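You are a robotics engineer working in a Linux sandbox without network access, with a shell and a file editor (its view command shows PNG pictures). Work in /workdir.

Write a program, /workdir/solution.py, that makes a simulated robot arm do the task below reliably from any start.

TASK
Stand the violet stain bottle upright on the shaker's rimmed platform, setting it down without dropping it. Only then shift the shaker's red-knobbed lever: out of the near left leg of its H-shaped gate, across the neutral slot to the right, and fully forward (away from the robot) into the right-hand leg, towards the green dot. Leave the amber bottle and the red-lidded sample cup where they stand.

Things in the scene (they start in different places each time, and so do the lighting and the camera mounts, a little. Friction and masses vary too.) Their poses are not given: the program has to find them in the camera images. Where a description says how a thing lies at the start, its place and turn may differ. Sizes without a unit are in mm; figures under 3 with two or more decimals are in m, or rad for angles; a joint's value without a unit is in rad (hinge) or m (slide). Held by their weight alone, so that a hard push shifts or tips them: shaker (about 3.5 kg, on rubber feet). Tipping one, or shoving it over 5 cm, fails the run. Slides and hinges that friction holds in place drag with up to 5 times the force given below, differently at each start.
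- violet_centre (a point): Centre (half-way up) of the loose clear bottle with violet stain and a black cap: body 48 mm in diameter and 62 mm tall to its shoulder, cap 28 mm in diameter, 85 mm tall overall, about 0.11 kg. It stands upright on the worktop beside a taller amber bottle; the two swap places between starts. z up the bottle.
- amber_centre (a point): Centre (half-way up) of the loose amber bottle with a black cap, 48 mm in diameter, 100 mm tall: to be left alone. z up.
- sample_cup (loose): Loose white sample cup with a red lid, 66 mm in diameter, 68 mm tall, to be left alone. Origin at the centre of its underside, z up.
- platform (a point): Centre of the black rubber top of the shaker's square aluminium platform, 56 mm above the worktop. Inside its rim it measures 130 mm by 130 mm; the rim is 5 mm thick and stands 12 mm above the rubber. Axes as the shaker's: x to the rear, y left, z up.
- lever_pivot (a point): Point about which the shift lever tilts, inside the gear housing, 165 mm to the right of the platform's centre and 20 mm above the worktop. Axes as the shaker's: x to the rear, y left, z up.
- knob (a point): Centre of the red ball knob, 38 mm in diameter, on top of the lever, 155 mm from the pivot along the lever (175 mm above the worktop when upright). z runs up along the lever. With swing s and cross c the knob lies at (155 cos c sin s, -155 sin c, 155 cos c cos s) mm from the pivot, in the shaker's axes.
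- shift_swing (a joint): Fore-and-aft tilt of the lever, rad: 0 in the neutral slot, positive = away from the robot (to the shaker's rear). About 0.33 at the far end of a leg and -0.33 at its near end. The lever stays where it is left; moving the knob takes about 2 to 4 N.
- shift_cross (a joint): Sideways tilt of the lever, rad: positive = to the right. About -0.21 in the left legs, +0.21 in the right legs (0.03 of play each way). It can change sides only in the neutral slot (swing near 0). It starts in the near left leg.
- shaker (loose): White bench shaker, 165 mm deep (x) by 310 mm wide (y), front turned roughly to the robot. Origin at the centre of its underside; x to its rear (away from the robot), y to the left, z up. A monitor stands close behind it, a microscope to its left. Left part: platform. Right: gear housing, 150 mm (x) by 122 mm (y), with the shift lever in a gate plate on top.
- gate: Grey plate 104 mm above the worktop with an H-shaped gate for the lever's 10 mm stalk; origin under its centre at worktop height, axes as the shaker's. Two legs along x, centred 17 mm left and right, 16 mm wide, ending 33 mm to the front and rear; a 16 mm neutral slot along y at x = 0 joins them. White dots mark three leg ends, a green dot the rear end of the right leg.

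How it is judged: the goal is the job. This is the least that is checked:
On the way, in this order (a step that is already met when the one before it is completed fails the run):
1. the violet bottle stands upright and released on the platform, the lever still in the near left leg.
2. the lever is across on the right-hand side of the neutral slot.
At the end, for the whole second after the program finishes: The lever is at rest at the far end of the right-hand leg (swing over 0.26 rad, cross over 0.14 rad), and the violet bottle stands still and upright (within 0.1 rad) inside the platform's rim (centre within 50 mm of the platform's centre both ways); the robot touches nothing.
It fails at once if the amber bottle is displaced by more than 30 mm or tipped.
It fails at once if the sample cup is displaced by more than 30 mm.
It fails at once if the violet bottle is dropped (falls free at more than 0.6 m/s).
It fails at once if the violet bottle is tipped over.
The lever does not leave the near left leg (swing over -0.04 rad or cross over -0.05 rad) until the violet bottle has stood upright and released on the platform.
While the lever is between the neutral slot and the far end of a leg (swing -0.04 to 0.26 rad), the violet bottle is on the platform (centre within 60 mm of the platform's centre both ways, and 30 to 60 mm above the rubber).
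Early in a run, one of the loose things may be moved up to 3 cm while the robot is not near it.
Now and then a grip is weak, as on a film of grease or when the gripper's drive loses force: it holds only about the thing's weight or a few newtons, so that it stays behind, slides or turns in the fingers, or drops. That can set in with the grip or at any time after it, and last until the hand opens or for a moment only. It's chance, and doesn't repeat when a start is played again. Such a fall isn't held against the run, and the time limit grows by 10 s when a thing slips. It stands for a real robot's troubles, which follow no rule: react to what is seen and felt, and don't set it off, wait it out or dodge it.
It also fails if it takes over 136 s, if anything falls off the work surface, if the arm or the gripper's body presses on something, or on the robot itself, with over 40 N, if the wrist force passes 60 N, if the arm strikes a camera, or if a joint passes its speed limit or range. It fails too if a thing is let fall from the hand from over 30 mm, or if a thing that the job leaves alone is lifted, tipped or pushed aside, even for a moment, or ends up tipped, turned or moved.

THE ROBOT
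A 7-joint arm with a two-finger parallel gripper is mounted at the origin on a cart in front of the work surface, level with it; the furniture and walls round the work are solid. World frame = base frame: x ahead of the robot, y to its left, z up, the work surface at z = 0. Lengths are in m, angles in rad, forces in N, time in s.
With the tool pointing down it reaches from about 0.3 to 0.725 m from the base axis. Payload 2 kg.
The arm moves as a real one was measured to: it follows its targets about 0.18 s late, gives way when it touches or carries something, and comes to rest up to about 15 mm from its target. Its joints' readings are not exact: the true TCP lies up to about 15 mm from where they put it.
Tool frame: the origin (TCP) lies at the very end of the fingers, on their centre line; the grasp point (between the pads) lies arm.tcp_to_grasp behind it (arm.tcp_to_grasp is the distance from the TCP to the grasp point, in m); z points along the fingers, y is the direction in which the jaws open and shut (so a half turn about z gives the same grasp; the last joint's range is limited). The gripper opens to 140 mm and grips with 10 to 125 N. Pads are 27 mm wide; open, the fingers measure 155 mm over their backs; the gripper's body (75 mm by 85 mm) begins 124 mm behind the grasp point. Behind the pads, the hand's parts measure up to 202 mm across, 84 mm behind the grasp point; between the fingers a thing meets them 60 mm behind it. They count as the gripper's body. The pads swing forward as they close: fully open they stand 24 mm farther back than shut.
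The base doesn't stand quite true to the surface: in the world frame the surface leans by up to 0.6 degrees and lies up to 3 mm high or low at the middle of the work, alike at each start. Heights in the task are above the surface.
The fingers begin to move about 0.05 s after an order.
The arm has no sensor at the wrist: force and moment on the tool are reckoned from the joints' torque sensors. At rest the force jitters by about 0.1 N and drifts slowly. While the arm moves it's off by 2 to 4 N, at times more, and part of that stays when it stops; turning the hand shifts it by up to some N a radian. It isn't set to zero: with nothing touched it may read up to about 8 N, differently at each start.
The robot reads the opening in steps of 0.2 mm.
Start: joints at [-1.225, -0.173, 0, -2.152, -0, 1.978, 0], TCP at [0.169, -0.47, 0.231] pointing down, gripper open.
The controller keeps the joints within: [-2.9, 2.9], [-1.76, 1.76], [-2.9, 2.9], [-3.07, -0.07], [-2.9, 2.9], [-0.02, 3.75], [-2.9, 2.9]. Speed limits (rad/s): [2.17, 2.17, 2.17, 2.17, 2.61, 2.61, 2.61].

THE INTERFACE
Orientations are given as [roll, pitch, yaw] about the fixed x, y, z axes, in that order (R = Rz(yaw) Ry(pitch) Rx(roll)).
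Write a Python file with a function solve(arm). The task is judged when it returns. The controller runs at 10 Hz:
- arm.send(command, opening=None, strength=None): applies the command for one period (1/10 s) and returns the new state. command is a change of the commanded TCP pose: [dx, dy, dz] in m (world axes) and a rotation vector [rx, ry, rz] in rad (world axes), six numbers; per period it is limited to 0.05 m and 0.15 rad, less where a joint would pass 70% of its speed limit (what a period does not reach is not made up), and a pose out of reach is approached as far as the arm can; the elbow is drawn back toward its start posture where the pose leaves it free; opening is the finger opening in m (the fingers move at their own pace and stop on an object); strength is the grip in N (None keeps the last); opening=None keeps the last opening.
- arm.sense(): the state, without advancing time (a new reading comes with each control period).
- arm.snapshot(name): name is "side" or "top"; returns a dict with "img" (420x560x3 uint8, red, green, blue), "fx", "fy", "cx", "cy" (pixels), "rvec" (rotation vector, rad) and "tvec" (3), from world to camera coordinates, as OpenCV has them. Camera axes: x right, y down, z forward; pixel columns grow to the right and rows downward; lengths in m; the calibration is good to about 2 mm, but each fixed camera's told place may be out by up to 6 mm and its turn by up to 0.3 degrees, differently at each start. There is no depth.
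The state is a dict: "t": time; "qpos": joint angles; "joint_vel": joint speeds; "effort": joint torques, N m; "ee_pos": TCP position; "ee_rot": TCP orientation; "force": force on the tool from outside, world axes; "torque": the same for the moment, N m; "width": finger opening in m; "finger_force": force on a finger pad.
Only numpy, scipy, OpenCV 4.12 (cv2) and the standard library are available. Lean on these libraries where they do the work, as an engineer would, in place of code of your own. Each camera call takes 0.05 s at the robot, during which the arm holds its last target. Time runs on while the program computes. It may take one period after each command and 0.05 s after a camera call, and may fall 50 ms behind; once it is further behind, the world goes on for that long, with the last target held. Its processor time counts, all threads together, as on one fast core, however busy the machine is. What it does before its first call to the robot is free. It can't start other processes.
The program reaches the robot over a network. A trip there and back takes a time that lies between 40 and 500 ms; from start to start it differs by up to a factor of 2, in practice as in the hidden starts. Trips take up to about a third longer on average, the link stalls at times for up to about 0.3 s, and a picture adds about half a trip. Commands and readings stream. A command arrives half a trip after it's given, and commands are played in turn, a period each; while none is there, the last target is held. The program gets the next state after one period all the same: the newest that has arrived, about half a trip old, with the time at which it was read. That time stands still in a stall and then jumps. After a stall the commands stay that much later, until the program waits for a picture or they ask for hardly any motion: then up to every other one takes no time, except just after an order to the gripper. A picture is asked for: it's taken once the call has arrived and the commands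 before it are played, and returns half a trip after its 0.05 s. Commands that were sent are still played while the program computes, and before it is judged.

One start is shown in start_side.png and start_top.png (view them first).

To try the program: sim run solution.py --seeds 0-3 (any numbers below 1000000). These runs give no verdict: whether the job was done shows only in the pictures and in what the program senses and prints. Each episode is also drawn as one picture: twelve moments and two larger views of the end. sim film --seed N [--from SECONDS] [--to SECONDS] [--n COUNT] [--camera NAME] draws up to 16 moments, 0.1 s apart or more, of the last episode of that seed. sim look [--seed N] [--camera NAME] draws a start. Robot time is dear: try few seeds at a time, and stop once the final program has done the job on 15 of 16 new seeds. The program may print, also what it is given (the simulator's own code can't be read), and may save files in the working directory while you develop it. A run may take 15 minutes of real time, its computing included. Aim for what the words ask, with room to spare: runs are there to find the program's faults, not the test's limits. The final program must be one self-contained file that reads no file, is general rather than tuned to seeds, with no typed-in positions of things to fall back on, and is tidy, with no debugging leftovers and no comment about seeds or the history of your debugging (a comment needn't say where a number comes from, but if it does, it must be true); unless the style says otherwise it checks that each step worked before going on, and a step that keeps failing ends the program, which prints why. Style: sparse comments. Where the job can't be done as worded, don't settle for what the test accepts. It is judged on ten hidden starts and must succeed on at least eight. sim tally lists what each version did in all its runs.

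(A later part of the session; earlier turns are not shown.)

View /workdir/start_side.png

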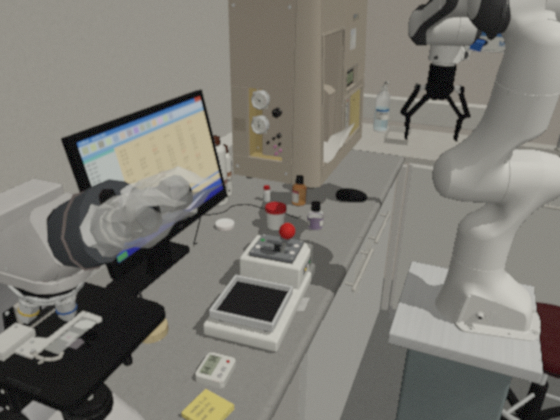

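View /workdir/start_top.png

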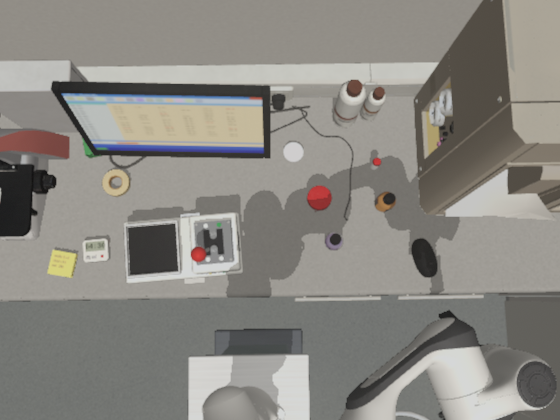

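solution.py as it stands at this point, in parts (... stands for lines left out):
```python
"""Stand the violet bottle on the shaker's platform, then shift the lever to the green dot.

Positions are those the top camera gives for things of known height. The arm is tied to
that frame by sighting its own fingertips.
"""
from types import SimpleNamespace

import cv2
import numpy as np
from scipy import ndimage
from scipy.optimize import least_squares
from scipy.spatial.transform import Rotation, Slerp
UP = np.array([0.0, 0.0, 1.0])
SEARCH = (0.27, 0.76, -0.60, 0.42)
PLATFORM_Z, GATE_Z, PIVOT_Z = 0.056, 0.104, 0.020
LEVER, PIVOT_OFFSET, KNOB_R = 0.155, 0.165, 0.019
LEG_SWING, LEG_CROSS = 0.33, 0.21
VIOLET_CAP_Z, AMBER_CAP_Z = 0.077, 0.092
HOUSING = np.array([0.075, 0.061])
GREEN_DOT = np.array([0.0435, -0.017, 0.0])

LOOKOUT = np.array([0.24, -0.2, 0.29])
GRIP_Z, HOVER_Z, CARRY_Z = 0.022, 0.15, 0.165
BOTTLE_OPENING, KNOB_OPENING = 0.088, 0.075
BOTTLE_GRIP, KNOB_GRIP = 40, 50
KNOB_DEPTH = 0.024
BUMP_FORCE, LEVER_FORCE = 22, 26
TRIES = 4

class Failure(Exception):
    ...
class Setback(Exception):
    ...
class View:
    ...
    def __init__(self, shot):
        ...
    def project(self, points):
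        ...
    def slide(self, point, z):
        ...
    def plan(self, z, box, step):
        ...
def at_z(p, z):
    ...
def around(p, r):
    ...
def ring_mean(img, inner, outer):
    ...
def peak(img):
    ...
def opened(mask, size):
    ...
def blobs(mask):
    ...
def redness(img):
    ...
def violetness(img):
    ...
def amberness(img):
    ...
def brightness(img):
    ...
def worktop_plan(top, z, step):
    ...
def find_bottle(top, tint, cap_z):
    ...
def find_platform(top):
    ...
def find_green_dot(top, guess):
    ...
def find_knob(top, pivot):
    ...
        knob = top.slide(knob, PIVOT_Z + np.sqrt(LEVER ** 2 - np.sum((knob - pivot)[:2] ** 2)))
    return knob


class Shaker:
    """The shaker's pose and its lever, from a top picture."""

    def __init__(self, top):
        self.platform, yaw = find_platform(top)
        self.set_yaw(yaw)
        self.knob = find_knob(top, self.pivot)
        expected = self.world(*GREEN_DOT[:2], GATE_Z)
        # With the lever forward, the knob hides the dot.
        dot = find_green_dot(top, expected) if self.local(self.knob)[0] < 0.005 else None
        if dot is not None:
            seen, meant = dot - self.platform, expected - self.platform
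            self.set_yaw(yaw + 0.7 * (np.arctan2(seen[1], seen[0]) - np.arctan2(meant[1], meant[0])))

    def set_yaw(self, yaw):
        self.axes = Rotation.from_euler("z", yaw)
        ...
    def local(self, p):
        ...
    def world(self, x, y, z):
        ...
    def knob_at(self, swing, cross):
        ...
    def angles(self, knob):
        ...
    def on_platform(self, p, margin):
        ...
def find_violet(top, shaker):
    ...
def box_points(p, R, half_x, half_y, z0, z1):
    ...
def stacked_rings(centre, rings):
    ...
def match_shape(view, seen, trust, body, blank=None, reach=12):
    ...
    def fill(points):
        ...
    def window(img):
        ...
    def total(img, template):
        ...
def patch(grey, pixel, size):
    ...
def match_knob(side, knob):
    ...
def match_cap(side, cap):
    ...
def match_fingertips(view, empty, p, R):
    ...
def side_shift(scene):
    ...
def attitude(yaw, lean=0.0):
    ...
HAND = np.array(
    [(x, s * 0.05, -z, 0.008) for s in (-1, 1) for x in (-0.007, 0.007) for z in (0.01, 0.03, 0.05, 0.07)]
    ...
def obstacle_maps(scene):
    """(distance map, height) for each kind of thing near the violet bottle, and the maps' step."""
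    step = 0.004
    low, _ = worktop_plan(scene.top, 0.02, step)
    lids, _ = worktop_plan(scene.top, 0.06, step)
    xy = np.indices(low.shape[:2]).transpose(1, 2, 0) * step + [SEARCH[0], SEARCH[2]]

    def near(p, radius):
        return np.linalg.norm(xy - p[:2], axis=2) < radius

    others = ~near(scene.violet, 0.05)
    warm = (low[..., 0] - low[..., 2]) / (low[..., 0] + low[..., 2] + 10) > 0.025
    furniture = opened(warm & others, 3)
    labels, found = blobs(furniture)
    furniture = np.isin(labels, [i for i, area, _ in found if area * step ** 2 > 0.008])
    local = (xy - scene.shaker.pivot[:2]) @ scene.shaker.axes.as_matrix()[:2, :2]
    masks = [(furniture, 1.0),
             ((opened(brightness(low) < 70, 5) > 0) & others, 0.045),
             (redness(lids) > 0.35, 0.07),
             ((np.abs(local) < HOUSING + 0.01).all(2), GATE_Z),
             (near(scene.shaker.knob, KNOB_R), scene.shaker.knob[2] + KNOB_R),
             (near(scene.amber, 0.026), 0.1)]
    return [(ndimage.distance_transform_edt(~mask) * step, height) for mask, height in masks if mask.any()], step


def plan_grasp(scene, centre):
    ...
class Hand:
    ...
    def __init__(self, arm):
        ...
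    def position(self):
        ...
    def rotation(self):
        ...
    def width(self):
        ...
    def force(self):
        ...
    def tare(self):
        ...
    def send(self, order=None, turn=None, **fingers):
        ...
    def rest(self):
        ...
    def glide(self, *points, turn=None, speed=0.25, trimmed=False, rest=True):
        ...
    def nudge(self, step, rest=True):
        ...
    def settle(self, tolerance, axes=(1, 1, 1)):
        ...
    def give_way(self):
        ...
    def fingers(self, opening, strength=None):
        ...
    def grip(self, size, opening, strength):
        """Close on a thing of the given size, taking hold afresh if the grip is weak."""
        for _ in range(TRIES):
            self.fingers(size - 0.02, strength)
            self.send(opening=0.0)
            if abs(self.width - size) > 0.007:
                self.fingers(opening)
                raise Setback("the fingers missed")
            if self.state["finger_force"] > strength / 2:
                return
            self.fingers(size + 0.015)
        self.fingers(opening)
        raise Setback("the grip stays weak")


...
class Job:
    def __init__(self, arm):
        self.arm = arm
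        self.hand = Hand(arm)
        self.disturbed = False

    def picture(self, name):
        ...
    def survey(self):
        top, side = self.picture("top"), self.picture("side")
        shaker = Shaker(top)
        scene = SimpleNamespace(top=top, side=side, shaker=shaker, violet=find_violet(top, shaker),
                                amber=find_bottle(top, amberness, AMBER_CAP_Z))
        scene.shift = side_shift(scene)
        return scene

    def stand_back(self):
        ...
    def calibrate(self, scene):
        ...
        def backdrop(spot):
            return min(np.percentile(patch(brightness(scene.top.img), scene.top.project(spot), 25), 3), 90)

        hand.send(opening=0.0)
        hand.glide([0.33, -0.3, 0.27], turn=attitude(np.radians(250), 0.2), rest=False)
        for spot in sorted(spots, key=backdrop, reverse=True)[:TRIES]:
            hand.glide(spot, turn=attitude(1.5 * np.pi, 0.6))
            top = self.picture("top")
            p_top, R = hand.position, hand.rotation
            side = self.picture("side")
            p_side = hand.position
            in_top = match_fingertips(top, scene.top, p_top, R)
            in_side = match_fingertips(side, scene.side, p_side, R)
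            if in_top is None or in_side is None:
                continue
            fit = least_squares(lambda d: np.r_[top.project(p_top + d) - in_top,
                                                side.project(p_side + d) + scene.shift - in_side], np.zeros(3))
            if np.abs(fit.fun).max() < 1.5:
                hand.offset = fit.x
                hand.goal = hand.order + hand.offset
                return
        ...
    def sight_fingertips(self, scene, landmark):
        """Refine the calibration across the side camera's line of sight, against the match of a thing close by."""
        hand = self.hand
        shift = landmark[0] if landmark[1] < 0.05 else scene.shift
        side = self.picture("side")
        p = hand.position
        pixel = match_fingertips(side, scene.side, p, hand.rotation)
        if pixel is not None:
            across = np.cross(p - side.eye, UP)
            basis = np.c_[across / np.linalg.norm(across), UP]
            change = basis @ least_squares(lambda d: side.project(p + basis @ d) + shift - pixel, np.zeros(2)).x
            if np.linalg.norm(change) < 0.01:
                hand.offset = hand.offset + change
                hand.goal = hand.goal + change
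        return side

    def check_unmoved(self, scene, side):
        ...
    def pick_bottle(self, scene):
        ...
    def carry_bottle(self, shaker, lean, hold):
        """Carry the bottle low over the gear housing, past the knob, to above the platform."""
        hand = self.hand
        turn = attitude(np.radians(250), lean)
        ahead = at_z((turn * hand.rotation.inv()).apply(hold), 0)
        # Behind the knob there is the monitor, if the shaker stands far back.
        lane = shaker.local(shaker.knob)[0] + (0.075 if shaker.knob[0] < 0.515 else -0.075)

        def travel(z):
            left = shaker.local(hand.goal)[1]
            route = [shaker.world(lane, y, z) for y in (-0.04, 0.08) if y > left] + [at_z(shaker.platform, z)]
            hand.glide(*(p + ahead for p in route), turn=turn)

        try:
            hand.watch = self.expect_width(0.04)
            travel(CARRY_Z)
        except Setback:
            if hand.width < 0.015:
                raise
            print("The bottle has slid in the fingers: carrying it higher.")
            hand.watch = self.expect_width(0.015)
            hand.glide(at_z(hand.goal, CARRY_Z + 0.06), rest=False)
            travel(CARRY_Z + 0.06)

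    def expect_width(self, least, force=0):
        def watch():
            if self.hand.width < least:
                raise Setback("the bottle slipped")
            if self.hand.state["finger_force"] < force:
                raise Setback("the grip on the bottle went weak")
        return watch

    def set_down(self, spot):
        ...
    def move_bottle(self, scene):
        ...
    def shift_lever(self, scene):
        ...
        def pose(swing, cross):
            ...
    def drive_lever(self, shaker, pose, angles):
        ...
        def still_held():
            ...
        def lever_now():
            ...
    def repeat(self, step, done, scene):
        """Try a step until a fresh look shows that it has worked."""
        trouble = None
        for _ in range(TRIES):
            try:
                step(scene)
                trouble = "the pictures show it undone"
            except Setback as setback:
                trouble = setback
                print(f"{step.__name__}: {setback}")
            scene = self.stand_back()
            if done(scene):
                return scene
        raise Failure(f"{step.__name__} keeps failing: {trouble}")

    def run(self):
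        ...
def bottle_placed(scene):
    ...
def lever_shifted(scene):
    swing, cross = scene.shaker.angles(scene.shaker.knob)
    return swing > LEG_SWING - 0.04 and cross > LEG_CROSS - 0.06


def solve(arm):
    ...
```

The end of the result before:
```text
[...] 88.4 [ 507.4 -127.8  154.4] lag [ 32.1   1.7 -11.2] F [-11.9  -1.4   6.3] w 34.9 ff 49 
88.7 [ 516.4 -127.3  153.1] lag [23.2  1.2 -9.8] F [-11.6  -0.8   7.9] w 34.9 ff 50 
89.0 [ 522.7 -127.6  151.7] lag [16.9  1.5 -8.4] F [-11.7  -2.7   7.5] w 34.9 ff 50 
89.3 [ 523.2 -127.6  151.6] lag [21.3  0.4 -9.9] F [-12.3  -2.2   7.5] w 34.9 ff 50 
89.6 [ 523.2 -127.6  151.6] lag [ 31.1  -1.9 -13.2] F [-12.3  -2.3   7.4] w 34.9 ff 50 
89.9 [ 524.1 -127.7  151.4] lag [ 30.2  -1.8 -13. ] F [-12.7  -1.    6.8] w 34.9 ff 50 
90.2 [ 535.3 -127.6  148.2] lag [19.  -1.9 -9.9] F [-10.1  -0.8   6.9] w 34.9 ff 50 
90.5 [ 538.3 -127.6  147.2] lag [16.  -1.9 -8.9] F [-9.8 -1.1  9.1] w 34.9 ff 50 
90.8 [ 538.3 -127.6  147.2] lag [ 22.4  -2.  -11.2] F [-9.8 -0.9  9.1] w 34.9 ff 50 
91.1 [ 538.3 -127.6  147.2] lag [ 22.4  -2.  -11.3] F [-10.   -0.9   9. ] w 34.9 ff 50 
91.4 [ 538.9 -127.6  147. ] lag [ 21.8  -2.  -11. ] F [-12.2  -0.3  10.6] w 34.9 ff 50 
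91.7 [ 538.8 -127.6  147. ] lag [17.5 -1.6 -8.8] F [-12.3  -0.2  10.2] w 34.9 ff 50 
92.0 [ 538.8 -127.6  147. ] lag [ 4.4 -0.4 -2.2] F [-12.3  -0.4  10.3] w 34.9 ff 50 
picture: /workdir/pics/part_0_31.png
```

```bash
cd /workdir; python3 - <<'E'
exec(open('edit.py').read())
rep("GRIP_Z, HOVER_Z, CARRY_Z = 0.022, 0.15, 0.165","GRIP_Z, HOVER_Z = 0.022, 0.15\nCARRY_Z = 0.195  # clears the gate even with the bottle hanging by its cap")
rep("TRIES = 4\n","TRIES = 4\nLAST_START = 112  # s; a later try would not end in time\n")
between("        def travel(z):","    def expect_width",'''        route = [shaker.world(lane, y, CARRY_Z) for y in (-0.04, 0.08) if y > shaker.local(hand.goal)[1]]
        route.append(at_z(shaker.platform, CARRY_Z))
        hand.watch = self.expect_width(0.015)
        hand.glide(*(p + ahead for p in route), turn=turn)

''')
rep("-0.075)\n\n        route","-0.075)\n        route")
rep("Carry the bottle low over","Carry the bottle over")
rep('''    def __init__(self, top):
        self.platform, yaw''','''    def __init__(self, top, earlier=None):
        self.platform, yaw''')
rep('''            self.set_yaw(yaw + 0.7 * (np.arctan2(seen[1], seen[0]) - np.arctan2(meant[1], meant[0])))
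''','''            self.set_yaw(yaw + 0.7 * (np.arctan2(seen[1], seen[0]) - np.arctan2(meant[1], meant[0])))
        elif earlier is not None and np.linalg.norm(earlier.pivot - self.pivot) < 0.005:
            self.axes, self.pivot = earlier.axes, earlier.pivot
''')
rep("        shaker = Shaker(top)\n","        self.shaker = shaker = Shaker(top, self.shaker)\n")
rep("        self.disturbed = False\n","        self.shaker = None\n        self.calibration = None\n        self.disturbed = False\n")
rep('''                hand.offset = fit.x
                hand.goal = hand.order + hand.offset
''','''                self.calibration = hand.offset = fit.x
''')
rep("np.linalg.norm(change) < 0.01:","np.linalg.norm(change) < 0.012:")
rep('''        for _ in range(TRIES):
            try:
                step(scene)''','''        for _ in range(TRIES):
            if self.hand.state["t"] > LAST_START:
                raise Failure(f"no time is left for {step.__name__}")
            self.hand.offset = self.calibration
            try:
                step(scene)''')
rep("swing > LEG_SWING - 0.04 and","swing > LEG_SWING - 0.045 and")
rep('''"""(distance map, height) for each kind of thing near the violet bottle, and the maps' step."""''','''"""The maps' step, and (distance map, height) for furniture, dark things, red lids, housing, knob and amber bottle."""'''.replace("The maps' step, and (distance map, height) for furniture, dark things, red lids, housing, knob and amber bottle.","(distance map, height) for furniture, dark things, red lids, housing, knob and amber bottle; the map step."))
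save()
E
sed -n '/^# Motion/,$p' solution.py; awk 'length>120' solution.py; python3 -m pyflakes solution.py 2>&1 | head; sim run solution.py --seeds 200-203
```

```text
# Motion

class Hand:
    """Moves the fingertips in the top camera's frame."""

    def __init__(self, arm):
        self.arm = arm
        self.state = arm.sense()
        self.order, self.turn = self.state["ee_pos"].copy(), self.rotation
        self.goal = self.order.copy()
        self.offset = np.zeros(3)
        self.watch = None
        self.tare()

    @property
    def position(self):
        return self.state["ee_pos"] + self.offset

    @property
    def rotation(self):
        return Rotation.from_euler("xyz", self.state["ee_rot"])

    @property
    def width(self):
        return self.state["width"]

    @property
    def force(self):
        return self.state["force"] - self.zero

    def tare(self):
        self.zero = self.state["force"].copy()

    def send(self, order=None, turn=None, **fingers):
        order = self.order if order is None else order
        turn = self.turn if turn is None else turn
        self.state = self.arm.send(np.r_[order - self.order, (turn * self.turn.inv()).as_rotvec()], **fingers)
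        self.order, self.turn = order, turn
        if self.watch:
            self.watch()

    def rest(self):
        """Wait until the commands have been played and the arm is still."""
        start, still = self.state["t"], 0
        while still < 2 and self.state["t"] < start + 2.0:
            before = self.state
            self.send()
            dt = self.state["t"] - before["t"]
            if dt > 0 and self.state["t"] > start + 0.7:
                moved = np.linalg.norm(self.state["ee_pos"] - before["ee_pos"]) + abs(self.width - before["width"]) / 2
                still = still + 1 if moved / dt < 0.006 else 0

    def glide(self, *points, turn=None, speed=0.25, trimmed=False, rest=True):
        """Move through the points, turning on the way to the first. `trimmed` keeps the last correction."""
        trim = self.order - (self.goal - self.offset) if trimmed else 0
        path = np.vstack([self.order, np.array(points) - self.offset + trim])
        turns = [self.turn] + [self.turn if turn is None else turn] * len(points)
        times = np.linalg.norm(np.diff(path, axis=0), axis=1) / speed + 1e-3
        times[0] = max(times[0], (turns[1] * turns[0].inv()).magnitude() / 0.9)
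        times = np.r_[0, np.cumsum(times)]
        slerp = Slerp(times, Rotation.concatenate(turns))
        for u in np.linspace(0, 1, int(15 * times[-1]) + 4)[1:]:
            t = min(u * u * (3 - 2 * u), 1) * times[-1]
            order = np.array([np.interp(t, times, axis) for axis in path.T])
            self.goal = order + self.offset - trim
            self.send(order, slerp(t))
            if np.linalg.norm(self.force) > BUMP_FORCE:
                self.give_way()
                raise Setback("the hand ran into something")
        if rest:
            self.rest()

    def nudge(self, step, rest=True):
        count = 2 + int(np.linalg.norm(step) / 0.008)
        for _ in range(count):
            self.send(self.order + step / count)
        if rest:
            self.rest()

    def settle(self, tolerance, axes=(1, 1, 1)):
        """Take out what the joints' friction leaves of the way to the goal."""
        for _ in range(5):
            error = (self.goal - self.position) * axes
            if np.linalg.norm(error) < tolerance:
                return
            self.nudge(np.clip(error, -0.01, 0.01))
        if np.linalg.norm((self.goal - self.position) * axes) > tolerance + 0.004:
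            raise Setback("the hand does not reach its goal")

    def give_way(self):
        """Draw the commanded pose back to where the arm is."""
        self.nudge(self.state["ee_pos"] - self.order)
        self.goal = self.order + self.offset

    def fingers(self, opening, strength=None):
        """Move the fingers gently and wait until they stop."""
        for width in np.linspace(self.width, opening, int(abs(opening - self.width) / 0.01) + 2)[1:]:
            self.send(opening=float(width), strength=strength)
        self.rest()

    def grip(self, size, opening, strength):
        """Close on a thing of the given size, taking hold afresh if the grip is weak."""
        for _ in range(TRIES):
            self.fingers(size - 0.02, strength)
            self.send(opening=0.0)
            if abs(self.width - size) > 0.007:
                self.fingers(opening)
                raise Setback("the fingers missed")
            if self.state["finger_force"] > strength / 2:
                return
            self.fingers(size + 0.015)
        self.fingers(opening)
        raise Setback("the grip stays weak")


# The job

class Job:
    def __init__(self, arm):
        self.arm = arm
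        self.hand = Hand(arm)
        self.shaker = None
        self.calibration = None
        self.disturbed = False

    def picture(self, name):
        view = View(self.arm.snapshot(name))
        self.hand.send()
        return view

    def survey(self):
        top, side = self.picture("top"), self.picture("side")
        self.shaker = shaker = Shaker(top, self.shaker)
        scene = SimpleNamespace(top=top, side=side, shaker=shaker, violet=find_violet(top, shaker),
                                amber=find_bottle(top, amberness, AMBER_CAP_Z))
        scene.shift = side_shift(scene)
        return scene

    def stand_back(self):
        """Rise, draw back out of both cameras' way, and look."""
        hand = self.hand
        hand.watch = None
        here = hand.order + hand.offset
        hand.tare()
        if here[2] < 0.21:
            hand.glide(at_z(here, 0.23), rest=False)
        hand.glide(LOOKOUT, turn=attitude(np.radians(225)), speed=0.3, rest=False)
        hand.send(opening=0.0)
        hand.rest()
        hand.tare()
        return self.survey()

    def calibrate(self, scene):
        """Find the fingertips in both cameras, the hand leaned back so that the top one sees them."""
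        hand = self.hand
        spots = [np.array([r * np.cos(a), r * np.sin(a), 0.22]) for r in (0.55, 0.59) for a in (-0.55, -0.47, -0.39)]

        def backdrop(spot):
            return min(np.percentile(patch(brightness(scene.top.img), scene.top.project(spot), 25), 3), 90)

        hand.send(opening=0.0)
        hand.glide([0.33, -0.3, 0.27], turn=attitude(np.radians(250), 0.2), rest=False)
        for spot in sorted(spots, key=backdrop, reverse=True)[:TRIES]:
            hand.glide(spot, turn=attitude(1.5 * np.pi, 0.6))
            top = self.picture("top")
            p_top, R = hand.position, hand.rotation
            side = self.picture("side")
            p_side = hand.position
            in_top = match_fingertips(top, scene.top, p_top, R)
            in_side = match_fingertips(side, scene.side, p_side, R)
            if in_top is None or in_side is None:
                continue
            fit = least_squares(lambda d: np.r_[top.project(p_top + d) - in_top,
                                                side.project(p_side + d) + scene.shift - in_side], np.zeros(3))
            if np.abs(fit.fun).max() < 1.5:
                self.calibration = hand.offset = fit.x
                return
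        raise Failure("the fingertips cannot be found in the pictures")

    def sight_fingertips(self, scene, landmark):
        """Refine the calibration across the side camera's line of sight, against the match of a thing close by."""
        hand = self.hand
        shift = landmark[0] if landmark[1] < 0.05 else scene.shift
        side = self.picture("side")
        p = hand.position
        pixel = match_fingertips(side, scene.side, p, hand.rotation)
        if pixel is not None:
            across = np.cross(p - side.eye, UP)
            basis = np.c_[across / np.linalg.norm(across), UP]
            change = basis @ least_squares(lambda d: side.project(p + basis @ d) + shift - pixel, np.zeros(2)).x
            if np.linalg.norm(change) < 0.012:
                hand.offset = hand.offset + change
                hand.goal = hand.goal + change
        return side

    def check_unmoved(self, scene, side):
        """Call for one new look if the side picture shows that something has been moved."""
        tips = side.project(self.hand.position)
        for match, thing in ((match_cap, scene.violet), (match_cap, scene.amber), (match_knob, scene.shaker.knob)):
            aside, below = side.project(thing) - tips
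            if self.disturbed or (abs(aside) < 25 and below < 9):
                continue
            (before, misfit), (now, _) = match(scene.side, thing), match(side, thing)
            if misfit < 0.15 and np.linalg.norm(now - before) > 1.3:
                self.disturbed = True
                raise Setback("something has moved since the last look")

    def pick_bottle(self, scene):
        """Grip the violet bottle's body. Returns the hand's lean and its place from the bottle's base."""
        hand = self.hand
        if scene.violet is None:
            raise Setback("no upright violet bottle is in sight")
        if scene.amber is None:
            raise Setback("the amber bottle is not in sight")
        base = scene.violet - VIOLET_CAP_Z * UP
        centre = base + (GRIP_Z + 0.02) * UP
        yaw, lean = plan_grasp(scene, centre)
        turn = attitude(yaw, lean)
        grip = centre + turn.apply([0, 0, 0.02])
        hand.glide(at_z(grip, base[2] + HOVER_Z + 0.06), at_z(grip, base[2] + HOVER_Z), turn=turn)
        side = self.sight_fingertips(scene, match_cap(scene.side, scene.violet))
        self.check_unmoved(scene, side)
        hand.send(opening=BOTTLE_OPENING)
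        hand.tare()
        hand.glide(at_z(grip, base[2] + 0.115), speed=0.12)
        hand.settle(0.004, (1, 1, 0))
        hand.glide(grip, speed=0.12, trimmed=True)
        hand.settle(0.003)
        hand.grip(0.047, BOTTLE_OPENING, BOTTLE_GRIP)
        return lean, hand.position - base

    def carry_bottle(self, shaker, lean, hold):
        """Carry the bottle over the gear housing, past the knob, to above the platform."""
        hand = self.hand
        turn = attitude(np.radians(250), lean)
        ahead = at_z((turn * hand.rotation.inv()).apply(hold), 0)
        # Behind the knob there is the monitor, if the shaker stands far back.
        lane = shaker.local(shaker.knob)[0] + (0.075 if shaker.knob[0] < 0.515 else -0.075)
        route = [shaker.world(lane, y, CARRY_Z) for y in (-0.04, 0.08) if y > shaker.local(hand.goal)[1]]
        route.append(at_z(shaker.platform, CARRY_Z))
        hand.watch = self.expect_width(0.015)
        hand.glide(*(p + ahead for p in route), turn=turn)

    def expect_width(self, least, force=0):
        def watch():
            if self.hand.width < least:
                raise Setback("the bottle slipped")
            if self.hand.state["finger_force"] < force:
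                raise Setback("the grip on the bottle went weak")
        return watch

    def set_down(self, spot):
        """Lower the bottle until it is borne, and let go. `spot` is where the fingertips should then be."""
        hand = self.hand
        hand.watch = self.expect_width(0.015)
        by_cap = hand.width < 0.04
        hand.glide(spot + (0.07 if by_cap else 0.025) * UP, speed=0.1)
        hand.settle(0.006, (1, 1, 0))
        hand.tare()
        lowest = spot[2] - 0.025 - hand.offset[2]
        pressed = hand.state["ee_pos"][2] - hand.order[2]
        while pressed < 0.007 and hand.order[2] > lowest:
            hand.send(hand.order - 0.002 * UP)
            if hand.force[2] > 3.5 or hand.order[2] <= lowest:
                hand.rest()
                pressed = hand.state["ee_pos"][2] - hand.order[2]
        hand.watch = None
        hand.nudge(max(pressed - 0.005, 0) * UP, rest=False)
        hand.fingers(0.08)

    def move_bottle(self, scene):
        hand = self.hand
        lean, hold = self.pick_bottle(scene)
        start = hand.position
        try:
            hand.watch = self.expect_width(0.04, BOTTLE_GRIP / 2)
            hand.glide(at_z(hand.goal, CARRY_Z), speed=0.15, trimmed=True)
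        except Setback:
            hand.watch = None
            hand.rest()
            if hand.width > 0.015:
                self.set_down(start)
            raise
        self.carry_bottle(scene.shaker, lean, hold)
        self.set_down(at_z(hand.goal, PLATFORM_Z + hold[2]))

    def shift_lever(self, scene):
        hand, shaker = self.hand, scene.shaker
        lean = np.clip(2.5 * (shaker.pivot[0] - 0.46), 0, 0.25)

        def pose(swing, cross):
            turn = shaker.axes * Rotation.from_euler("x", cross) * attitude(1.5 * np.pi, lean)
            return shaker.knob_at(swing, cross) + turn.apply([0, 0, KNOB_DEPTH]), turn

        angles = shaker.angles(shaker.knob)
        grip, turn = pose(*angles)
        hover = grip - turn.apply([0, 0, 0.075])
        hand.glide(hover + 0.02 * UP, hover, turn=turn)
        self.sight_fingertips(scene, match_knob(scene.side, shaker.knob))
        hand.send(opening=KNOB_OPENING)
        hand.tare()
        hand.glide(hover, rest=False)
        hand.glide(grip, speed=0.1)
        hand.settle(0.0025)
        hand.tare()
        hand.grip(2 * KNOB_R - 0.002, KNOB_OPENING, KNOB_GRIP)
        try:
            self.drive_lever(shaker, pose, angles)
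        finally:
            hand.watch = None
            hand.give_way()
            hand.fingers(KNOB_OPENING)

    def drive_lever(self, shaker, pose, angles):
        """With the knob in the fingers, follow what is left of the way through the gate."""
        hand = self.hand
        in_hand = hand.rotation.inv().apply(shaker.knob - hand.position) * [1, 0, 1]
        trim = hand.order + hand.offset - pose(*angles)[0]

        def still_held():
            if not 0.032 < hand.width < 0.043 or hand.state["finger_force"] < KNOB_GRIP / 3:
                raise Setback("the knob is slipping")
            if np.linalg.norm(hand.force) > LEVER_FORCE:
                raise Setback("the lever is blocked")

        def lever_now():
            return shaker.angles(hand.position + hand.rotation.apply(in_hand))

        legs = [((LEG_SWING, LEG_CROSS), (0.03, 0.025))]
        if angles[1] < LEG_CROSS - 0.035:
            legs.insert(0, ((0, LEG_CROSS), (0.04, 0.015)))
            if abs(angles[0]) > 0.02:
                legs.insert(0, ((0, angles[1]), (0.015, 0.04)))
        hand.watch = still_held
        for goal, tolerance in legs:
            lead = hand.order + hand.offset - pose(*angles)[0]
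            for u in np.linspace(0, 1, int(np.abs(goal - angles).max() / 0.022) + 3)[1:]:
                p, turn = pose(*(angles + u * (goal - angles)))
                hand.send(p - hand.offset + trim + (lead - trim) * max(0, 1 - 3 * u), turn)
            hand.rest()
            angles = np.array(goal)
            for _ in range(6):
                if (np.abs(angles - lever_now()) < tolerance).all():
                    break
                hand.nudge(np.clip(shaker.knob_at(*angles) - shaker.knob_at(*lever_now()), -0.02, 0.02))
            else:
                raise Setback("the lever does not follow")
        hand.nudge(shaker.knob_at(LEG_SWING + 0.045, LEG_CROSS) - shaker.knob_at(LEG_SWING, LEG_CROSS))

    def repeat(self, step, done, scene):
        """Try a step until a fresh look shows that it has worked."""
        trouble = None
        for _ in range(TRIES):
            if self.hand.state["t"] > LAST_START:
                raise Failure(f"no time is left for {step.__name__}")
            self.hand.offset = self.calibration
            try:
                step(scene)
                trouble = "the pictures show it undone"
            except Setback as setback:
                trouble = setback
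                print(f"{step.__name__}: {setback}")
            scene = self.stand_back()
            if done(scene):
                return scene
        raise Failure(f"{step.__name__} keeps failing: {trouble}")

    def run(self):
        self.calibrate(self.survey())
        scene = self.repeat(self.move_bottle, bottle_placed, self.stand_back())
        scene = self.repeat(self.shift_lever, lever_shifted, scene)
        if not bottle_placed(scene):
            raise Failure("the bottle is no longer seen standing on the platform")
        swing, cross = scene.shaker.angles(scene.shaker.knob)
        off_centre = 1000 * np.linalg.norm((scene.violet - scene.shaker.platform)[:2])
        print(f"Done: the bottle stands {off_centre:.0f} mm from the platform's centre; "
              f"the lever is at swing {swing:.2f}, cross {cross:.2f}.")


def bottle_placed(scene):
    return scene.violet is not None and scene.shaker.on_platform(scene.violet, 0.04)


def lever_shifted(scene):
    swing, cross = scene.shaker.angles(scene.shaker.knob)
    return swing > LEG_SWING - 0.045 and cross > LEG_CROSS - 0.06


def solve(arm):
    try:
        Job(arm).run()
    except (Failure, Setback) as reason:
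        print(f"Stopped: {reason}.")
seed 200: ran (78.76 s, 0.2 s of it while the program computed)
  peaks (forces smoothed over 0.04 s; joint_speed as a share of its limit): {'wrist_N': 12.58, 'joint_speed': 0.37}
  printed:
    Done: the bottle stands 3 mm from the platform's centre; the lever is at swing 0.32, cross 0.18.
seed 201: ran (76.08 s, 0.23 s of it while the program computed)
  peaks (forces smoothed over 0.04 s; joint_speed as a share of its limit): {'wrist_N': 10.66, 'joint_speed': 0.37}
  printed:
    Done: the bottle stands 7 mm from the platform's centre; the lever is at swing 0.33, cross 0.17.
seed 202: ran (78.98 s, 0.34 s of it while the program computed)
  peaks (forces smoothed over 0.04 s; joint_speed as a share of its limit): {'wrist_N': 10.76, 'joint_speed': 0.32}
  printed:
    Done: the bottle stands 6 mm from the platform's centre; the lever is at swing 0.32, cross 0.17.
seed 203: ran (78.16 s, 0.19 s of it while the program computed)
  peaks (forces smoothed over 0.04 s; joint_speed as a share of its limit): {'wrist_N': 11.53, 'joint_speed': 0.32}
  printed:
    Done: the bottle stands 2 mm from the platform's centre; the lever is at swing 0.33, cross 0.17.
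seed 200 drawn, picture: /workdir/pics/film_36_200.png
seed 201 drawn, picture: /workdir/pics/film_36_201.png
seed 202 drawn, picture: /workdir/pics/film_36_202.png
seed 203 drawn, picture: /workdir/pics/film_36_203.png
4 run
```

```bash
cd /workdir; python3 - <<'E'
exec(open('edit.py').read())
rep('''        self.carry_bottle(scene.shaker, lean, hold)
        self.set_down(at_z(hand.goal, PLATFORM_Z + hold[2]))
''','''        self.carry_bottle(scene.shaker, lean, hold)
        self.set_down(at_z(hand.goal, PLATFORM_Z + hold[2]))
''')
rep('''                print(f"{step.__name__}: {setback}")
''','''                print(f"{step.__name__}: {setback}")
                if self.hand.width > 0.015 and self.hand.state["finger_force"] > 1:
                    raise Failure("the hand is held up with something still in its fingers") from setback
''')
rep('''        hand.settle(0.006, (1, 1, 0))
''','''        with suppress(Setback):
            hand.settle(0.006, (1, 1, 0))
''')
rep("from types import","from contextlib import suppress\nfrom types import")
save()
E
sim run solution.py --seeds 300-307
```

```text
seed 300: ran (75.7 s, 0.12 s of it while the program computed)
  peaks (forces smoothed over 0.04 s; joint_speed as a share of its limit): {'wrist_N': 12.99, 'joint_speed': 0.38}
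  printed:
    Done: the bottle stands 4 mm from the platform's centre; the lever is at swing 0.31, cross 0.18.
seed 301: ran (77.36 s, 0.14 s of it while the program computed)
  peaks (forces smoothed over 0.04 s; joint_speed as a share of its limit): {'wrist_N': 13.08, 'joint_speed': 0.37}
  printed:
    Done: the bottle stands 7 mm from the platform's centre; the lever is at swing 0.32, cross 0.18.
seed 302: ran (82.3 s, 0.12 s of it while the program computed)
  peaks (forces smoothed over 0.04 s; joint_speed as a share of its limit): {'wrist_N': 14.59, 'joint_speed': 0.36}
  printed:
    Done: the bottle stands 6 mm from the platform's centre; the lever is at swing 0.31, cross 0.18.
seed 303: ran (112.47 s)
  peaks (forces smoothed over 0.04 s; joint_speed as a share of its limit): {'wrist_N': 12.91, 'joint_speed': 0.36}
  printed:
    move_bottle: the grip on the bottle went weak
    Done: the bottle stands 7 mm from the platform's centre; the lever is at swing 0.31, cross 0.20.
seed 304: ran (77.43 s)
  peaks (forces smoothed over 0.04 s; joint_speed as a share of its limit): {'wrist_N': 13.05, 'joint_speed': 0.37}
  printed:
    Done: the bottle stands 3 mm from the platform's centre; the lever is at swing 0.31, cross 0.18.
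seed 305: ran (81.7 s)
  peaks (forces smoothed over 0.04 s; joint_speed as a share of its limit): {'wrist_N': 13.17, 'joint_speed': 0.36}
  printed:
    Done: the bottle stands 7 mm from the platform's centre; the lever is at swing 0.31, cross 0.18.
seed 306: ran (86.04 s)
  peaks (forces smoothed over 0.04 s; joint_speed as a share of its limit): {'wrist_N': 13.19, 'joint_speed': 0.36}
  printed:
    move_bottle: something has moved since the last look
    Done: the bottle stands 4 mm from the platform's centre; the lever is at swing 0.33, cross 0.16.
seed 307: ran (105.73 s)
  peaks (forces smoothed over 0.04 s; joint_speed as a share of its limit): {'wrist_N': 13.64, 'joint_speed': 0.36}
  printed:
    move_bottle: the grip on the bottle went weak
    Done: the bottle stands 4 mm from the platform's centre; the lever is at swing 0.31, cross 0.18.
seed 300 drawn, picture: /workdir/pics/film_44_300.png
seed 301 drawn, picture: /workdir/pics/film_44_301.png
seed 302 drawn, picture: /workdir/pics/film_44_302.png
seed 303 drawn, picture: /workdir/pics/film_44_303.png
seed 304 drawn, picture: /workdir/pics/film_44_304.png
seed 305 drawn, picture: /workdir/pics/film_44_305.png
seed 306 drawn, picture: /workdir/pics/film_44_306.png
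seed 307 drawn, picture: /workdir/pics/film_44_307.png
8 run
```

```bash
cd /workdir; sim film --seed 303 --from 22 --to 44 --n 16; sim run solution.py --seeds 308-315
```

View /workdir/pics/film_44_303.png

View /workdir/pics/film_44_307.png

```text
picture: /workdir/pics/part_1_303.png
seed 308: ran (73.7 s)
  peaks (forces smoothed over 0.04 s; joint_speed as a share of its limit): {'wrist_N': 10.93, 'joint_speed': 0.34}
  printed:
    Done: the bottle stands 3 mm from the platform's centre; the lever is at swing 0.32, cross 0.18.
seed 309: ran (82.3 s, 0.08 s of it while the program computed)
  peaks (forces smoothed over 0.04 s; joint_speed as a share of its limit): {'wrist_N': 13.89, 'joint_speed': 0.34}
  printed:
    Done: the bottle stands 9 mm from the platform's centre; the lever is at swing 0.31, cross 0.17.
seed 310: ran (77.99 s)
  peaks (forces smoothed over 0.04 s; joint_speed as a share of its limit): {'wrist_N': 13.69, 'joint_speed': 0.37}
  printed:
    Done: the bottle stands 3 mm from the platform's centre; the lever is at swing 0.31, cross 0.19.
seed 311: ran (77.93 s, 0.05 s of it while the program computed)
  peaks (forces smoothed over 0.04 s; joint_speed as a share of its limit): {'wrist_N': 11.59, 'joint_speed': 0.36}
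  printed:
    Done: the bottle stands 3 mm from the platform's centre; the lever is at swing 0.32, cross 0.17.
seed 312: ran (74.51 s)
  peaks (forces smoothed over 0.04 s; joint_speed as a share of its limit): {'wrist_N': 12.53, 'joint_speed': 0.37}
  printed:
    Done: the bottle stands 7 mm from the platform's centre; the lever is at swing 0.31, cross 0.17.
seed 313: ran (77.92 s)
  peaks (forces smoothed over 0.04 s; joint_speed as a share of its limit): {'wrist_N': 11.51, 'joint_speed': 0.34}
  printed:
    Done: the bottle stands 9 mm from the platform's centre; the lever is at swing 0.33, cross 0.19.
seed 314: ran (82.52 s, 0.12 s of it while the program computed)
  peaks (forces smoothed over 0.04 s; joint_speed as a share of its limit): {'wrist_N': 13.26, 'joint_speed': 0.37}
  printed:
    Done: the bottle stands 7 mm from the platform's centre; the lever is at swing 0.32, cross 0.18.
seed 315: ran (76.73 s)
  peaks (forces smoothed over 0.04 s; joint_speed as a share of its limit): {'wrist_N': 14.16, 'joint_speed': 0.37}
  printed:
    Done: the bottle stands 3 mm from the platform's centre; the lever is at swing 0.31, cross 0.20.
seed 308 drawn, picture: /workdir/pics/film_52_308.png
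seed 309 drawn, picture: /workdir/pics/film_52_309.png
seed 310 drawn, picture: /workdir/pics/film_52_310.png
seed 311 drawn, picture: /workdir/pics/film_52_311.png
seed 312 drawn, picture: /workdir/pics/film_52_312.png
seed 313 drawn, picture: /workdir/pics/film_52_313.png
seed 314 drawn, picture: /workdir/pics/film_52_314.png
seed 315 drawn, picture: /workdir/pics/film_52_315.png
8 run
```

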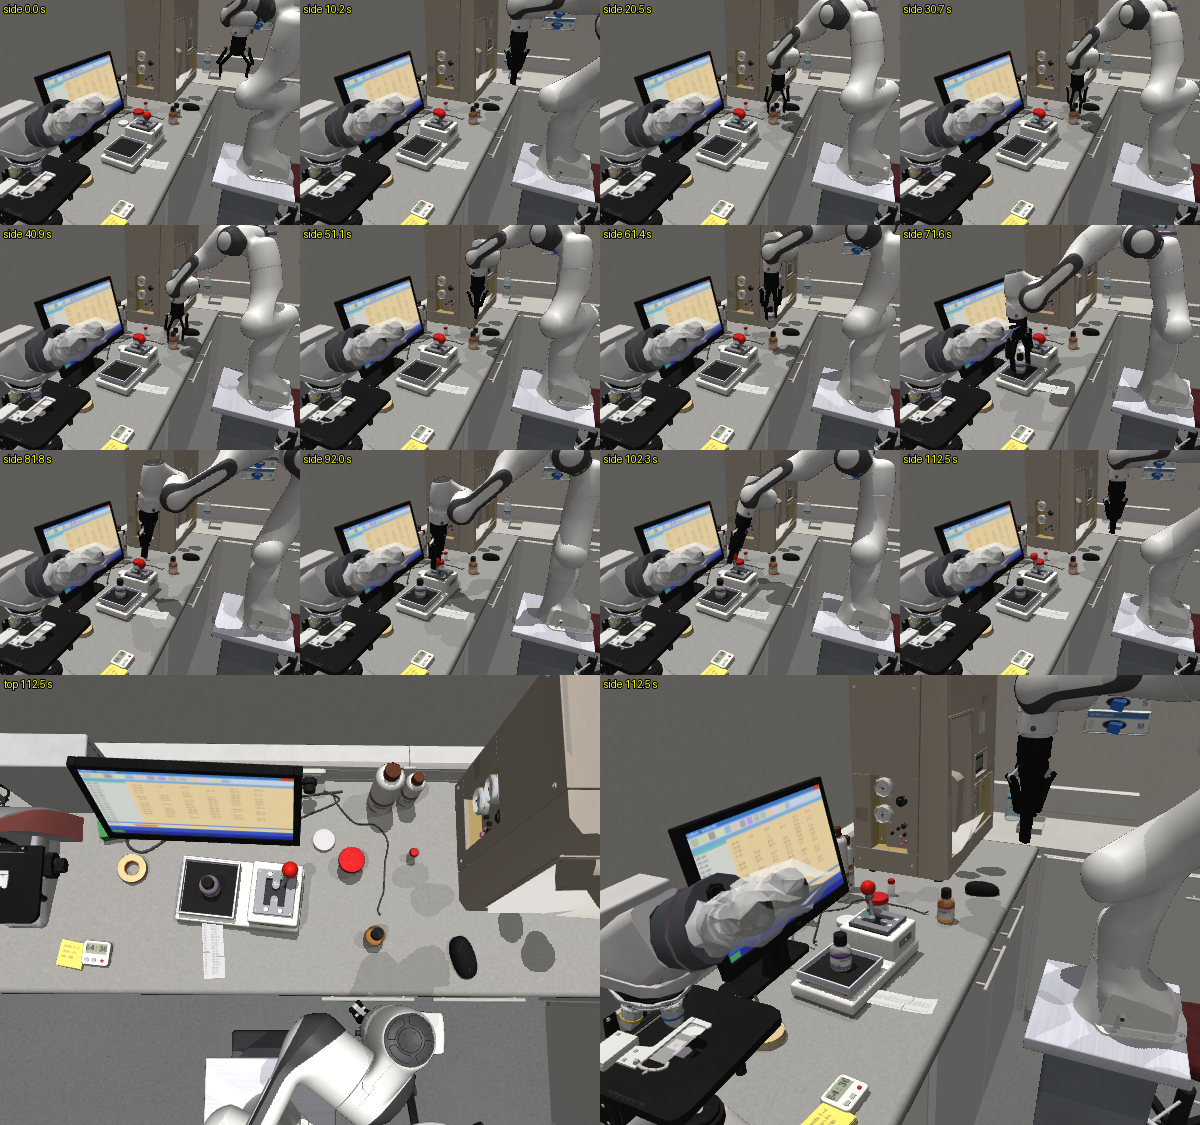

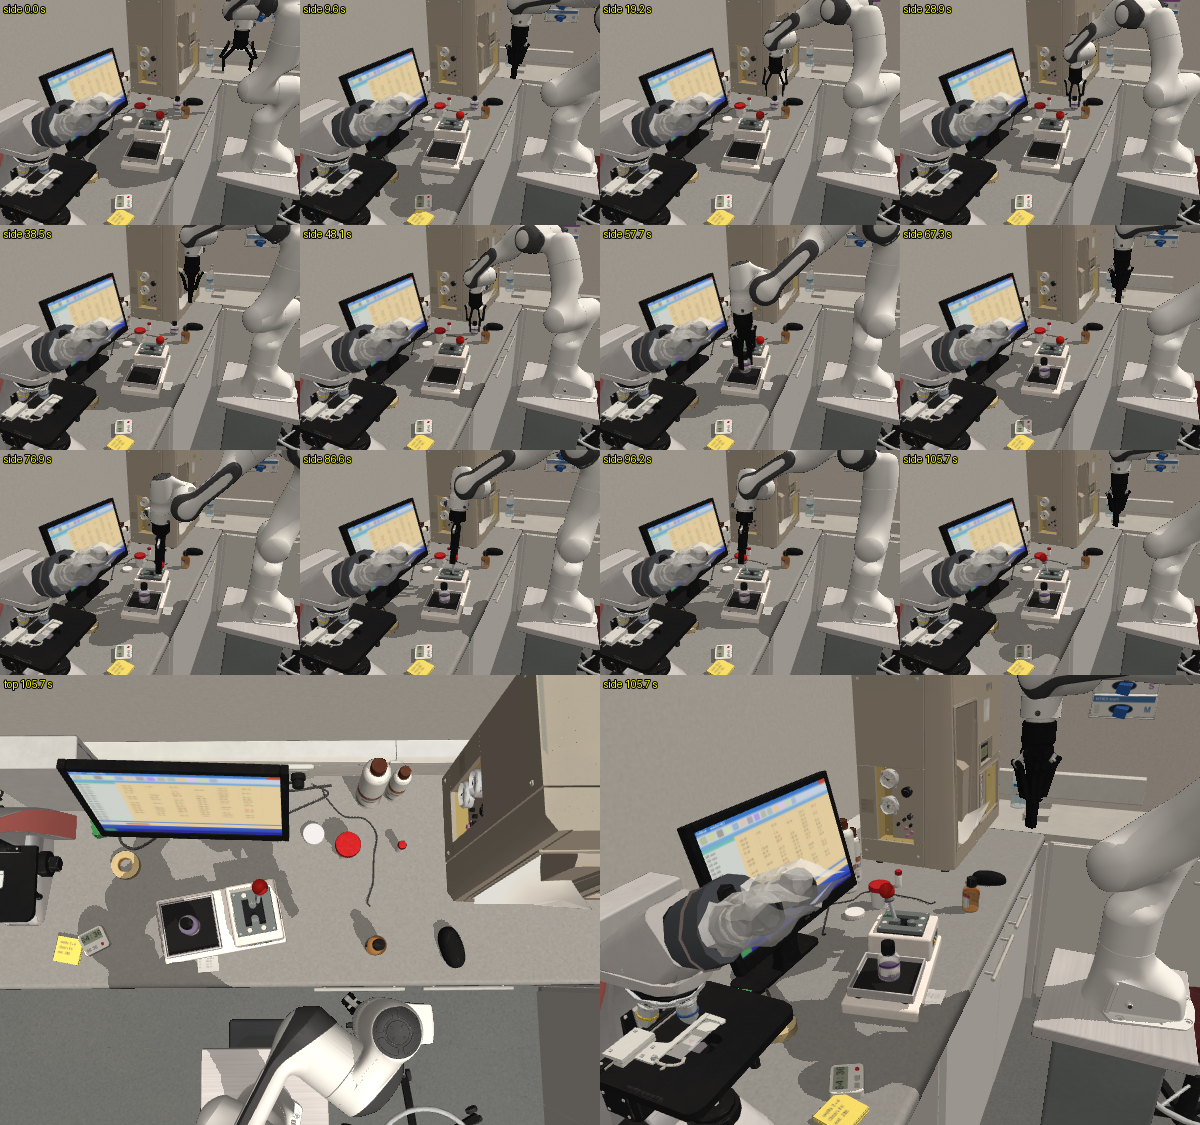

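```bash
cd /workdir; python3 - <<'E'
import cv2,glob,numpy as np
fs=sorted(glob.glob('pics/film_*_3[01][0-9].png'),key=lambda f:f[-7:])
ims=[cv2.resize(cv2.imread(f)[820:1000,730:1020],None,fx=1.5,fy=1.5) for f in fs]
print(len(ims));cv2.imwrite('m.png',np.vstack([np.hstack(ims[i:i+4]) for i in range(0,16,4)]))
E
sim tally; grep -n -i -e seed -e debug -e 'open(' solution.py; grep -n '#' solution.py; python3 -c "
import ast,re
s=open('solution.py').read()
for n in ast.walk(ast.parse(s)):
    for name in ([n.name] if isinstance(n,(ast.FunctionDef,ast.ClassDef)) else [n.id] if isinstance(n,ast.Name) else []):
        if len(re.findall(r'\b'+name+r'\b',s))==1 and name not in dir(__builtins__): print('single use',name)"
```

View /workdir/m.png

View /workdir/pics/part_1_303.png

```text
16
version 1, grab.py: 2 runs, on seeds 0-1; peak wrist force 0 N, highest fall 0 mm, largest shift of a thing to be left alone 0 mm
version 2, grab.py: 12 runs, on seeds 2-13; peak wrist force 0 N, highest fall 0 mm, largest shift of a thing to be left alone 0 mm
version 3, e1.py: 1 runs, on seeds 0; peak wrist force 1 N, highest fall 0 mm, largest shift of a thing to be left alone 0 mm
version 4, e2.py: 3 runs, on seeds 5-7; peak wrist force 1 N, highest fall 0 mm, largest shift of a thing to be left alone 0 mm
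version 5, dev.py: 2 runs, on seeds 0-1; peak wrist force 13 N, highest fall 0 mm, largest shift of a thing to be left alone 0 mm
version 6, dev.py: 4 runs, on seeds 3,9,12-13; peak wrist force 14 N, highest fall 0 mm, largest shift of a thing to be left alone 0 mm
version 7, dev.py: 6 runs, on seeds 20-25; peak wrist force 13 N, highest fall 0 mm, largest shift of a thing to be left alone 0 mm
version 8, inj0.py: 1 runs, on seeds 30; peak wrist force 14 N, highest fall 0 mm, largest shift of a thing to be left alone 0 mm
version 9, inj1.py: 1 runs, on seeds 31; peak wrist force 16 N, highest fall 0 mm, largest shift of a thing to be left alone 0 mm
version 10, solution.py: 4 runs, on seeds 200-203; peak wrist force 13 N, highest fall 0 mm, largest shift of a thing to be left alone 0 mm
version 11, solution.py as it stands: 16 runs, on seeds 300-315; peak wrist force 15 N, highest fall 0 mm, largest shift of a thing to be left alone 0 mm
27:CARRY_Z = 0.195  # clears the gate even with the bottle hanging by its cap
33:LAST_START = 112  # s; a later try would not end in time
44:# Vision
193:        # With the lever forward, the knob hides the dot.
324:# Grasp planning
331:# Spheres (x, y, z, radius) that cover the half-open hand and the wrist, in the tool frame.
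382:# Motion
497:# The job
618:        # Behind the knob there is the monitor, if the shaker stands far back.
single use solve
```

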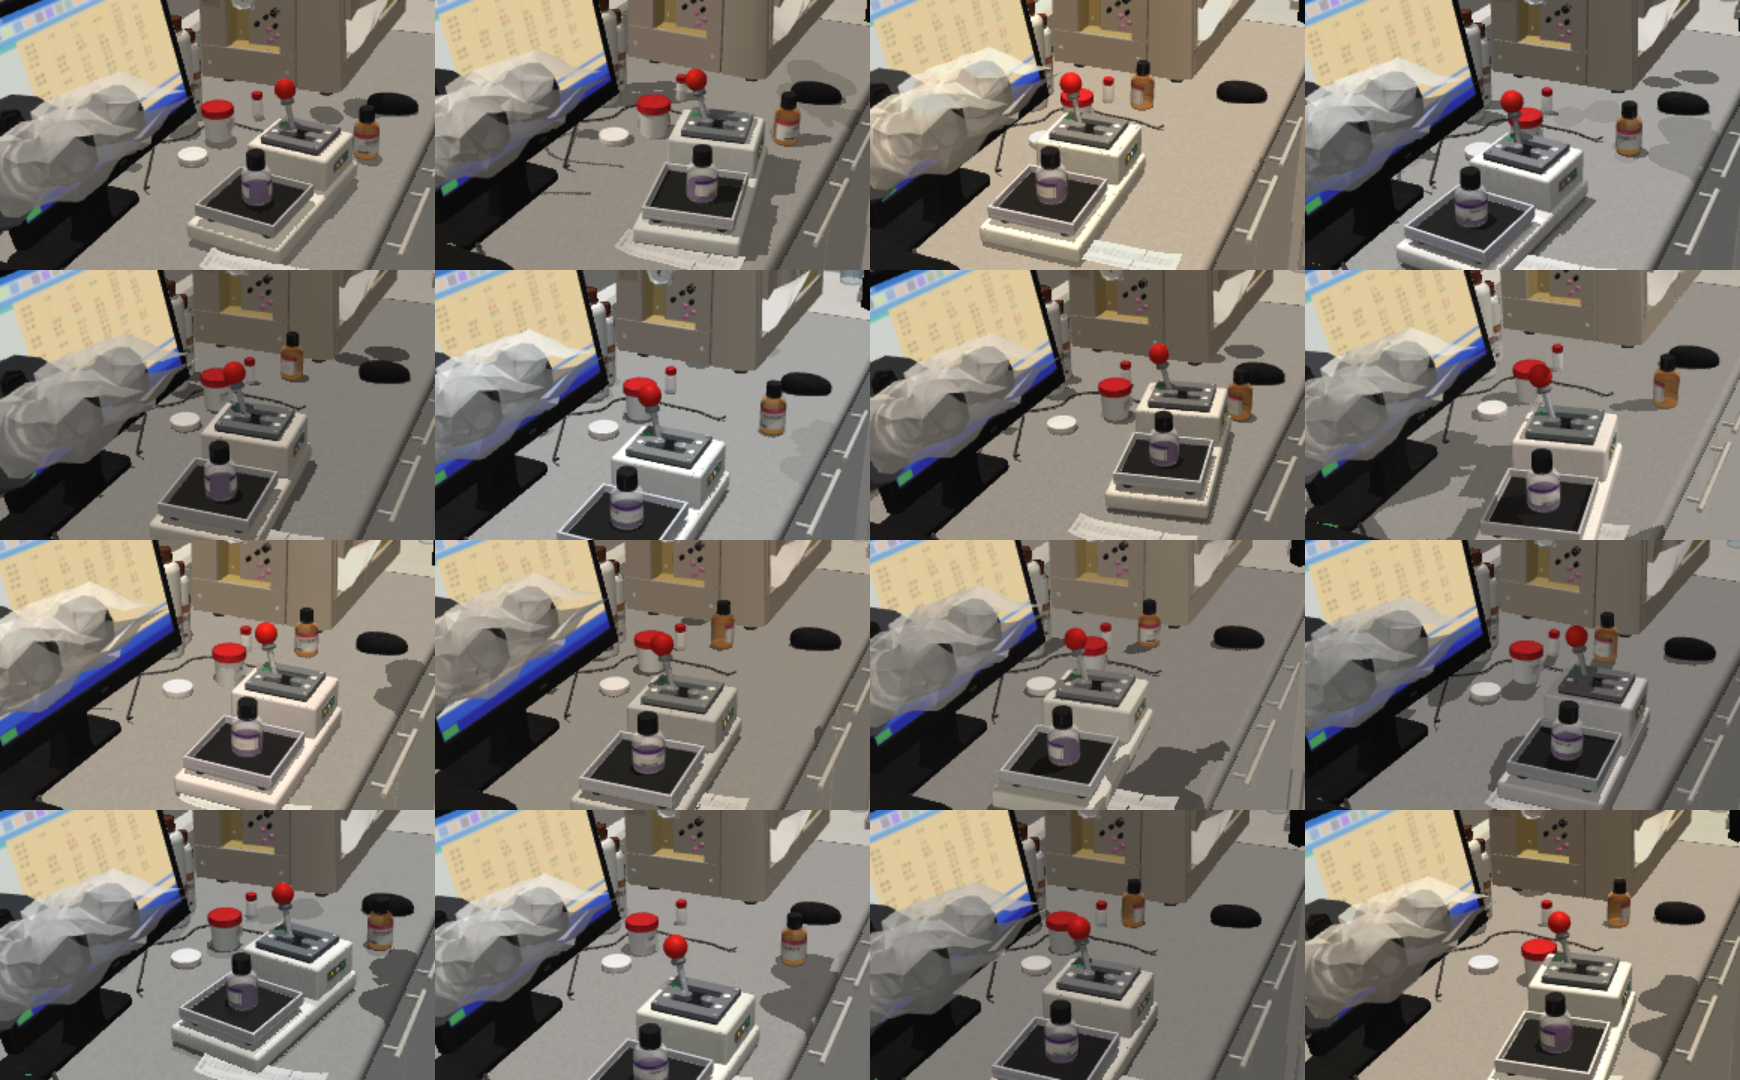

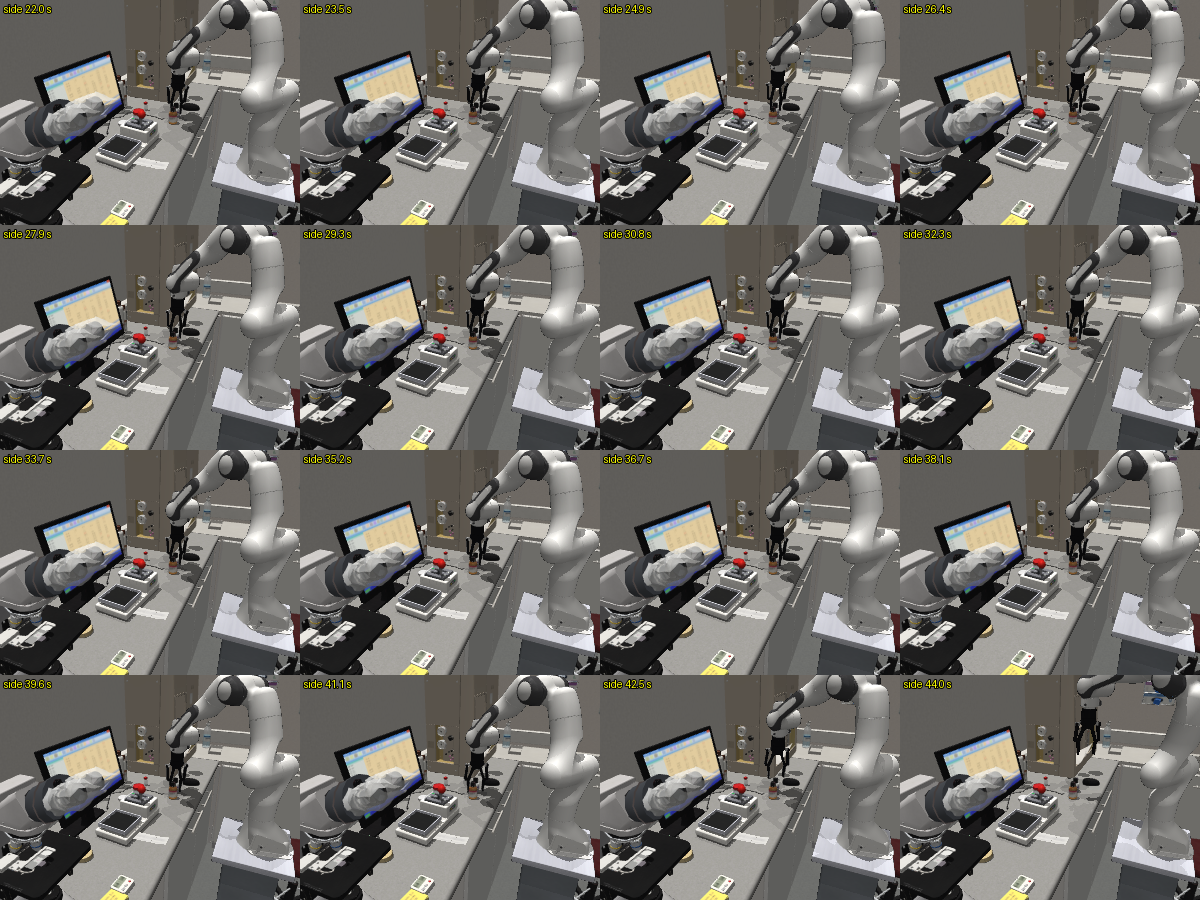

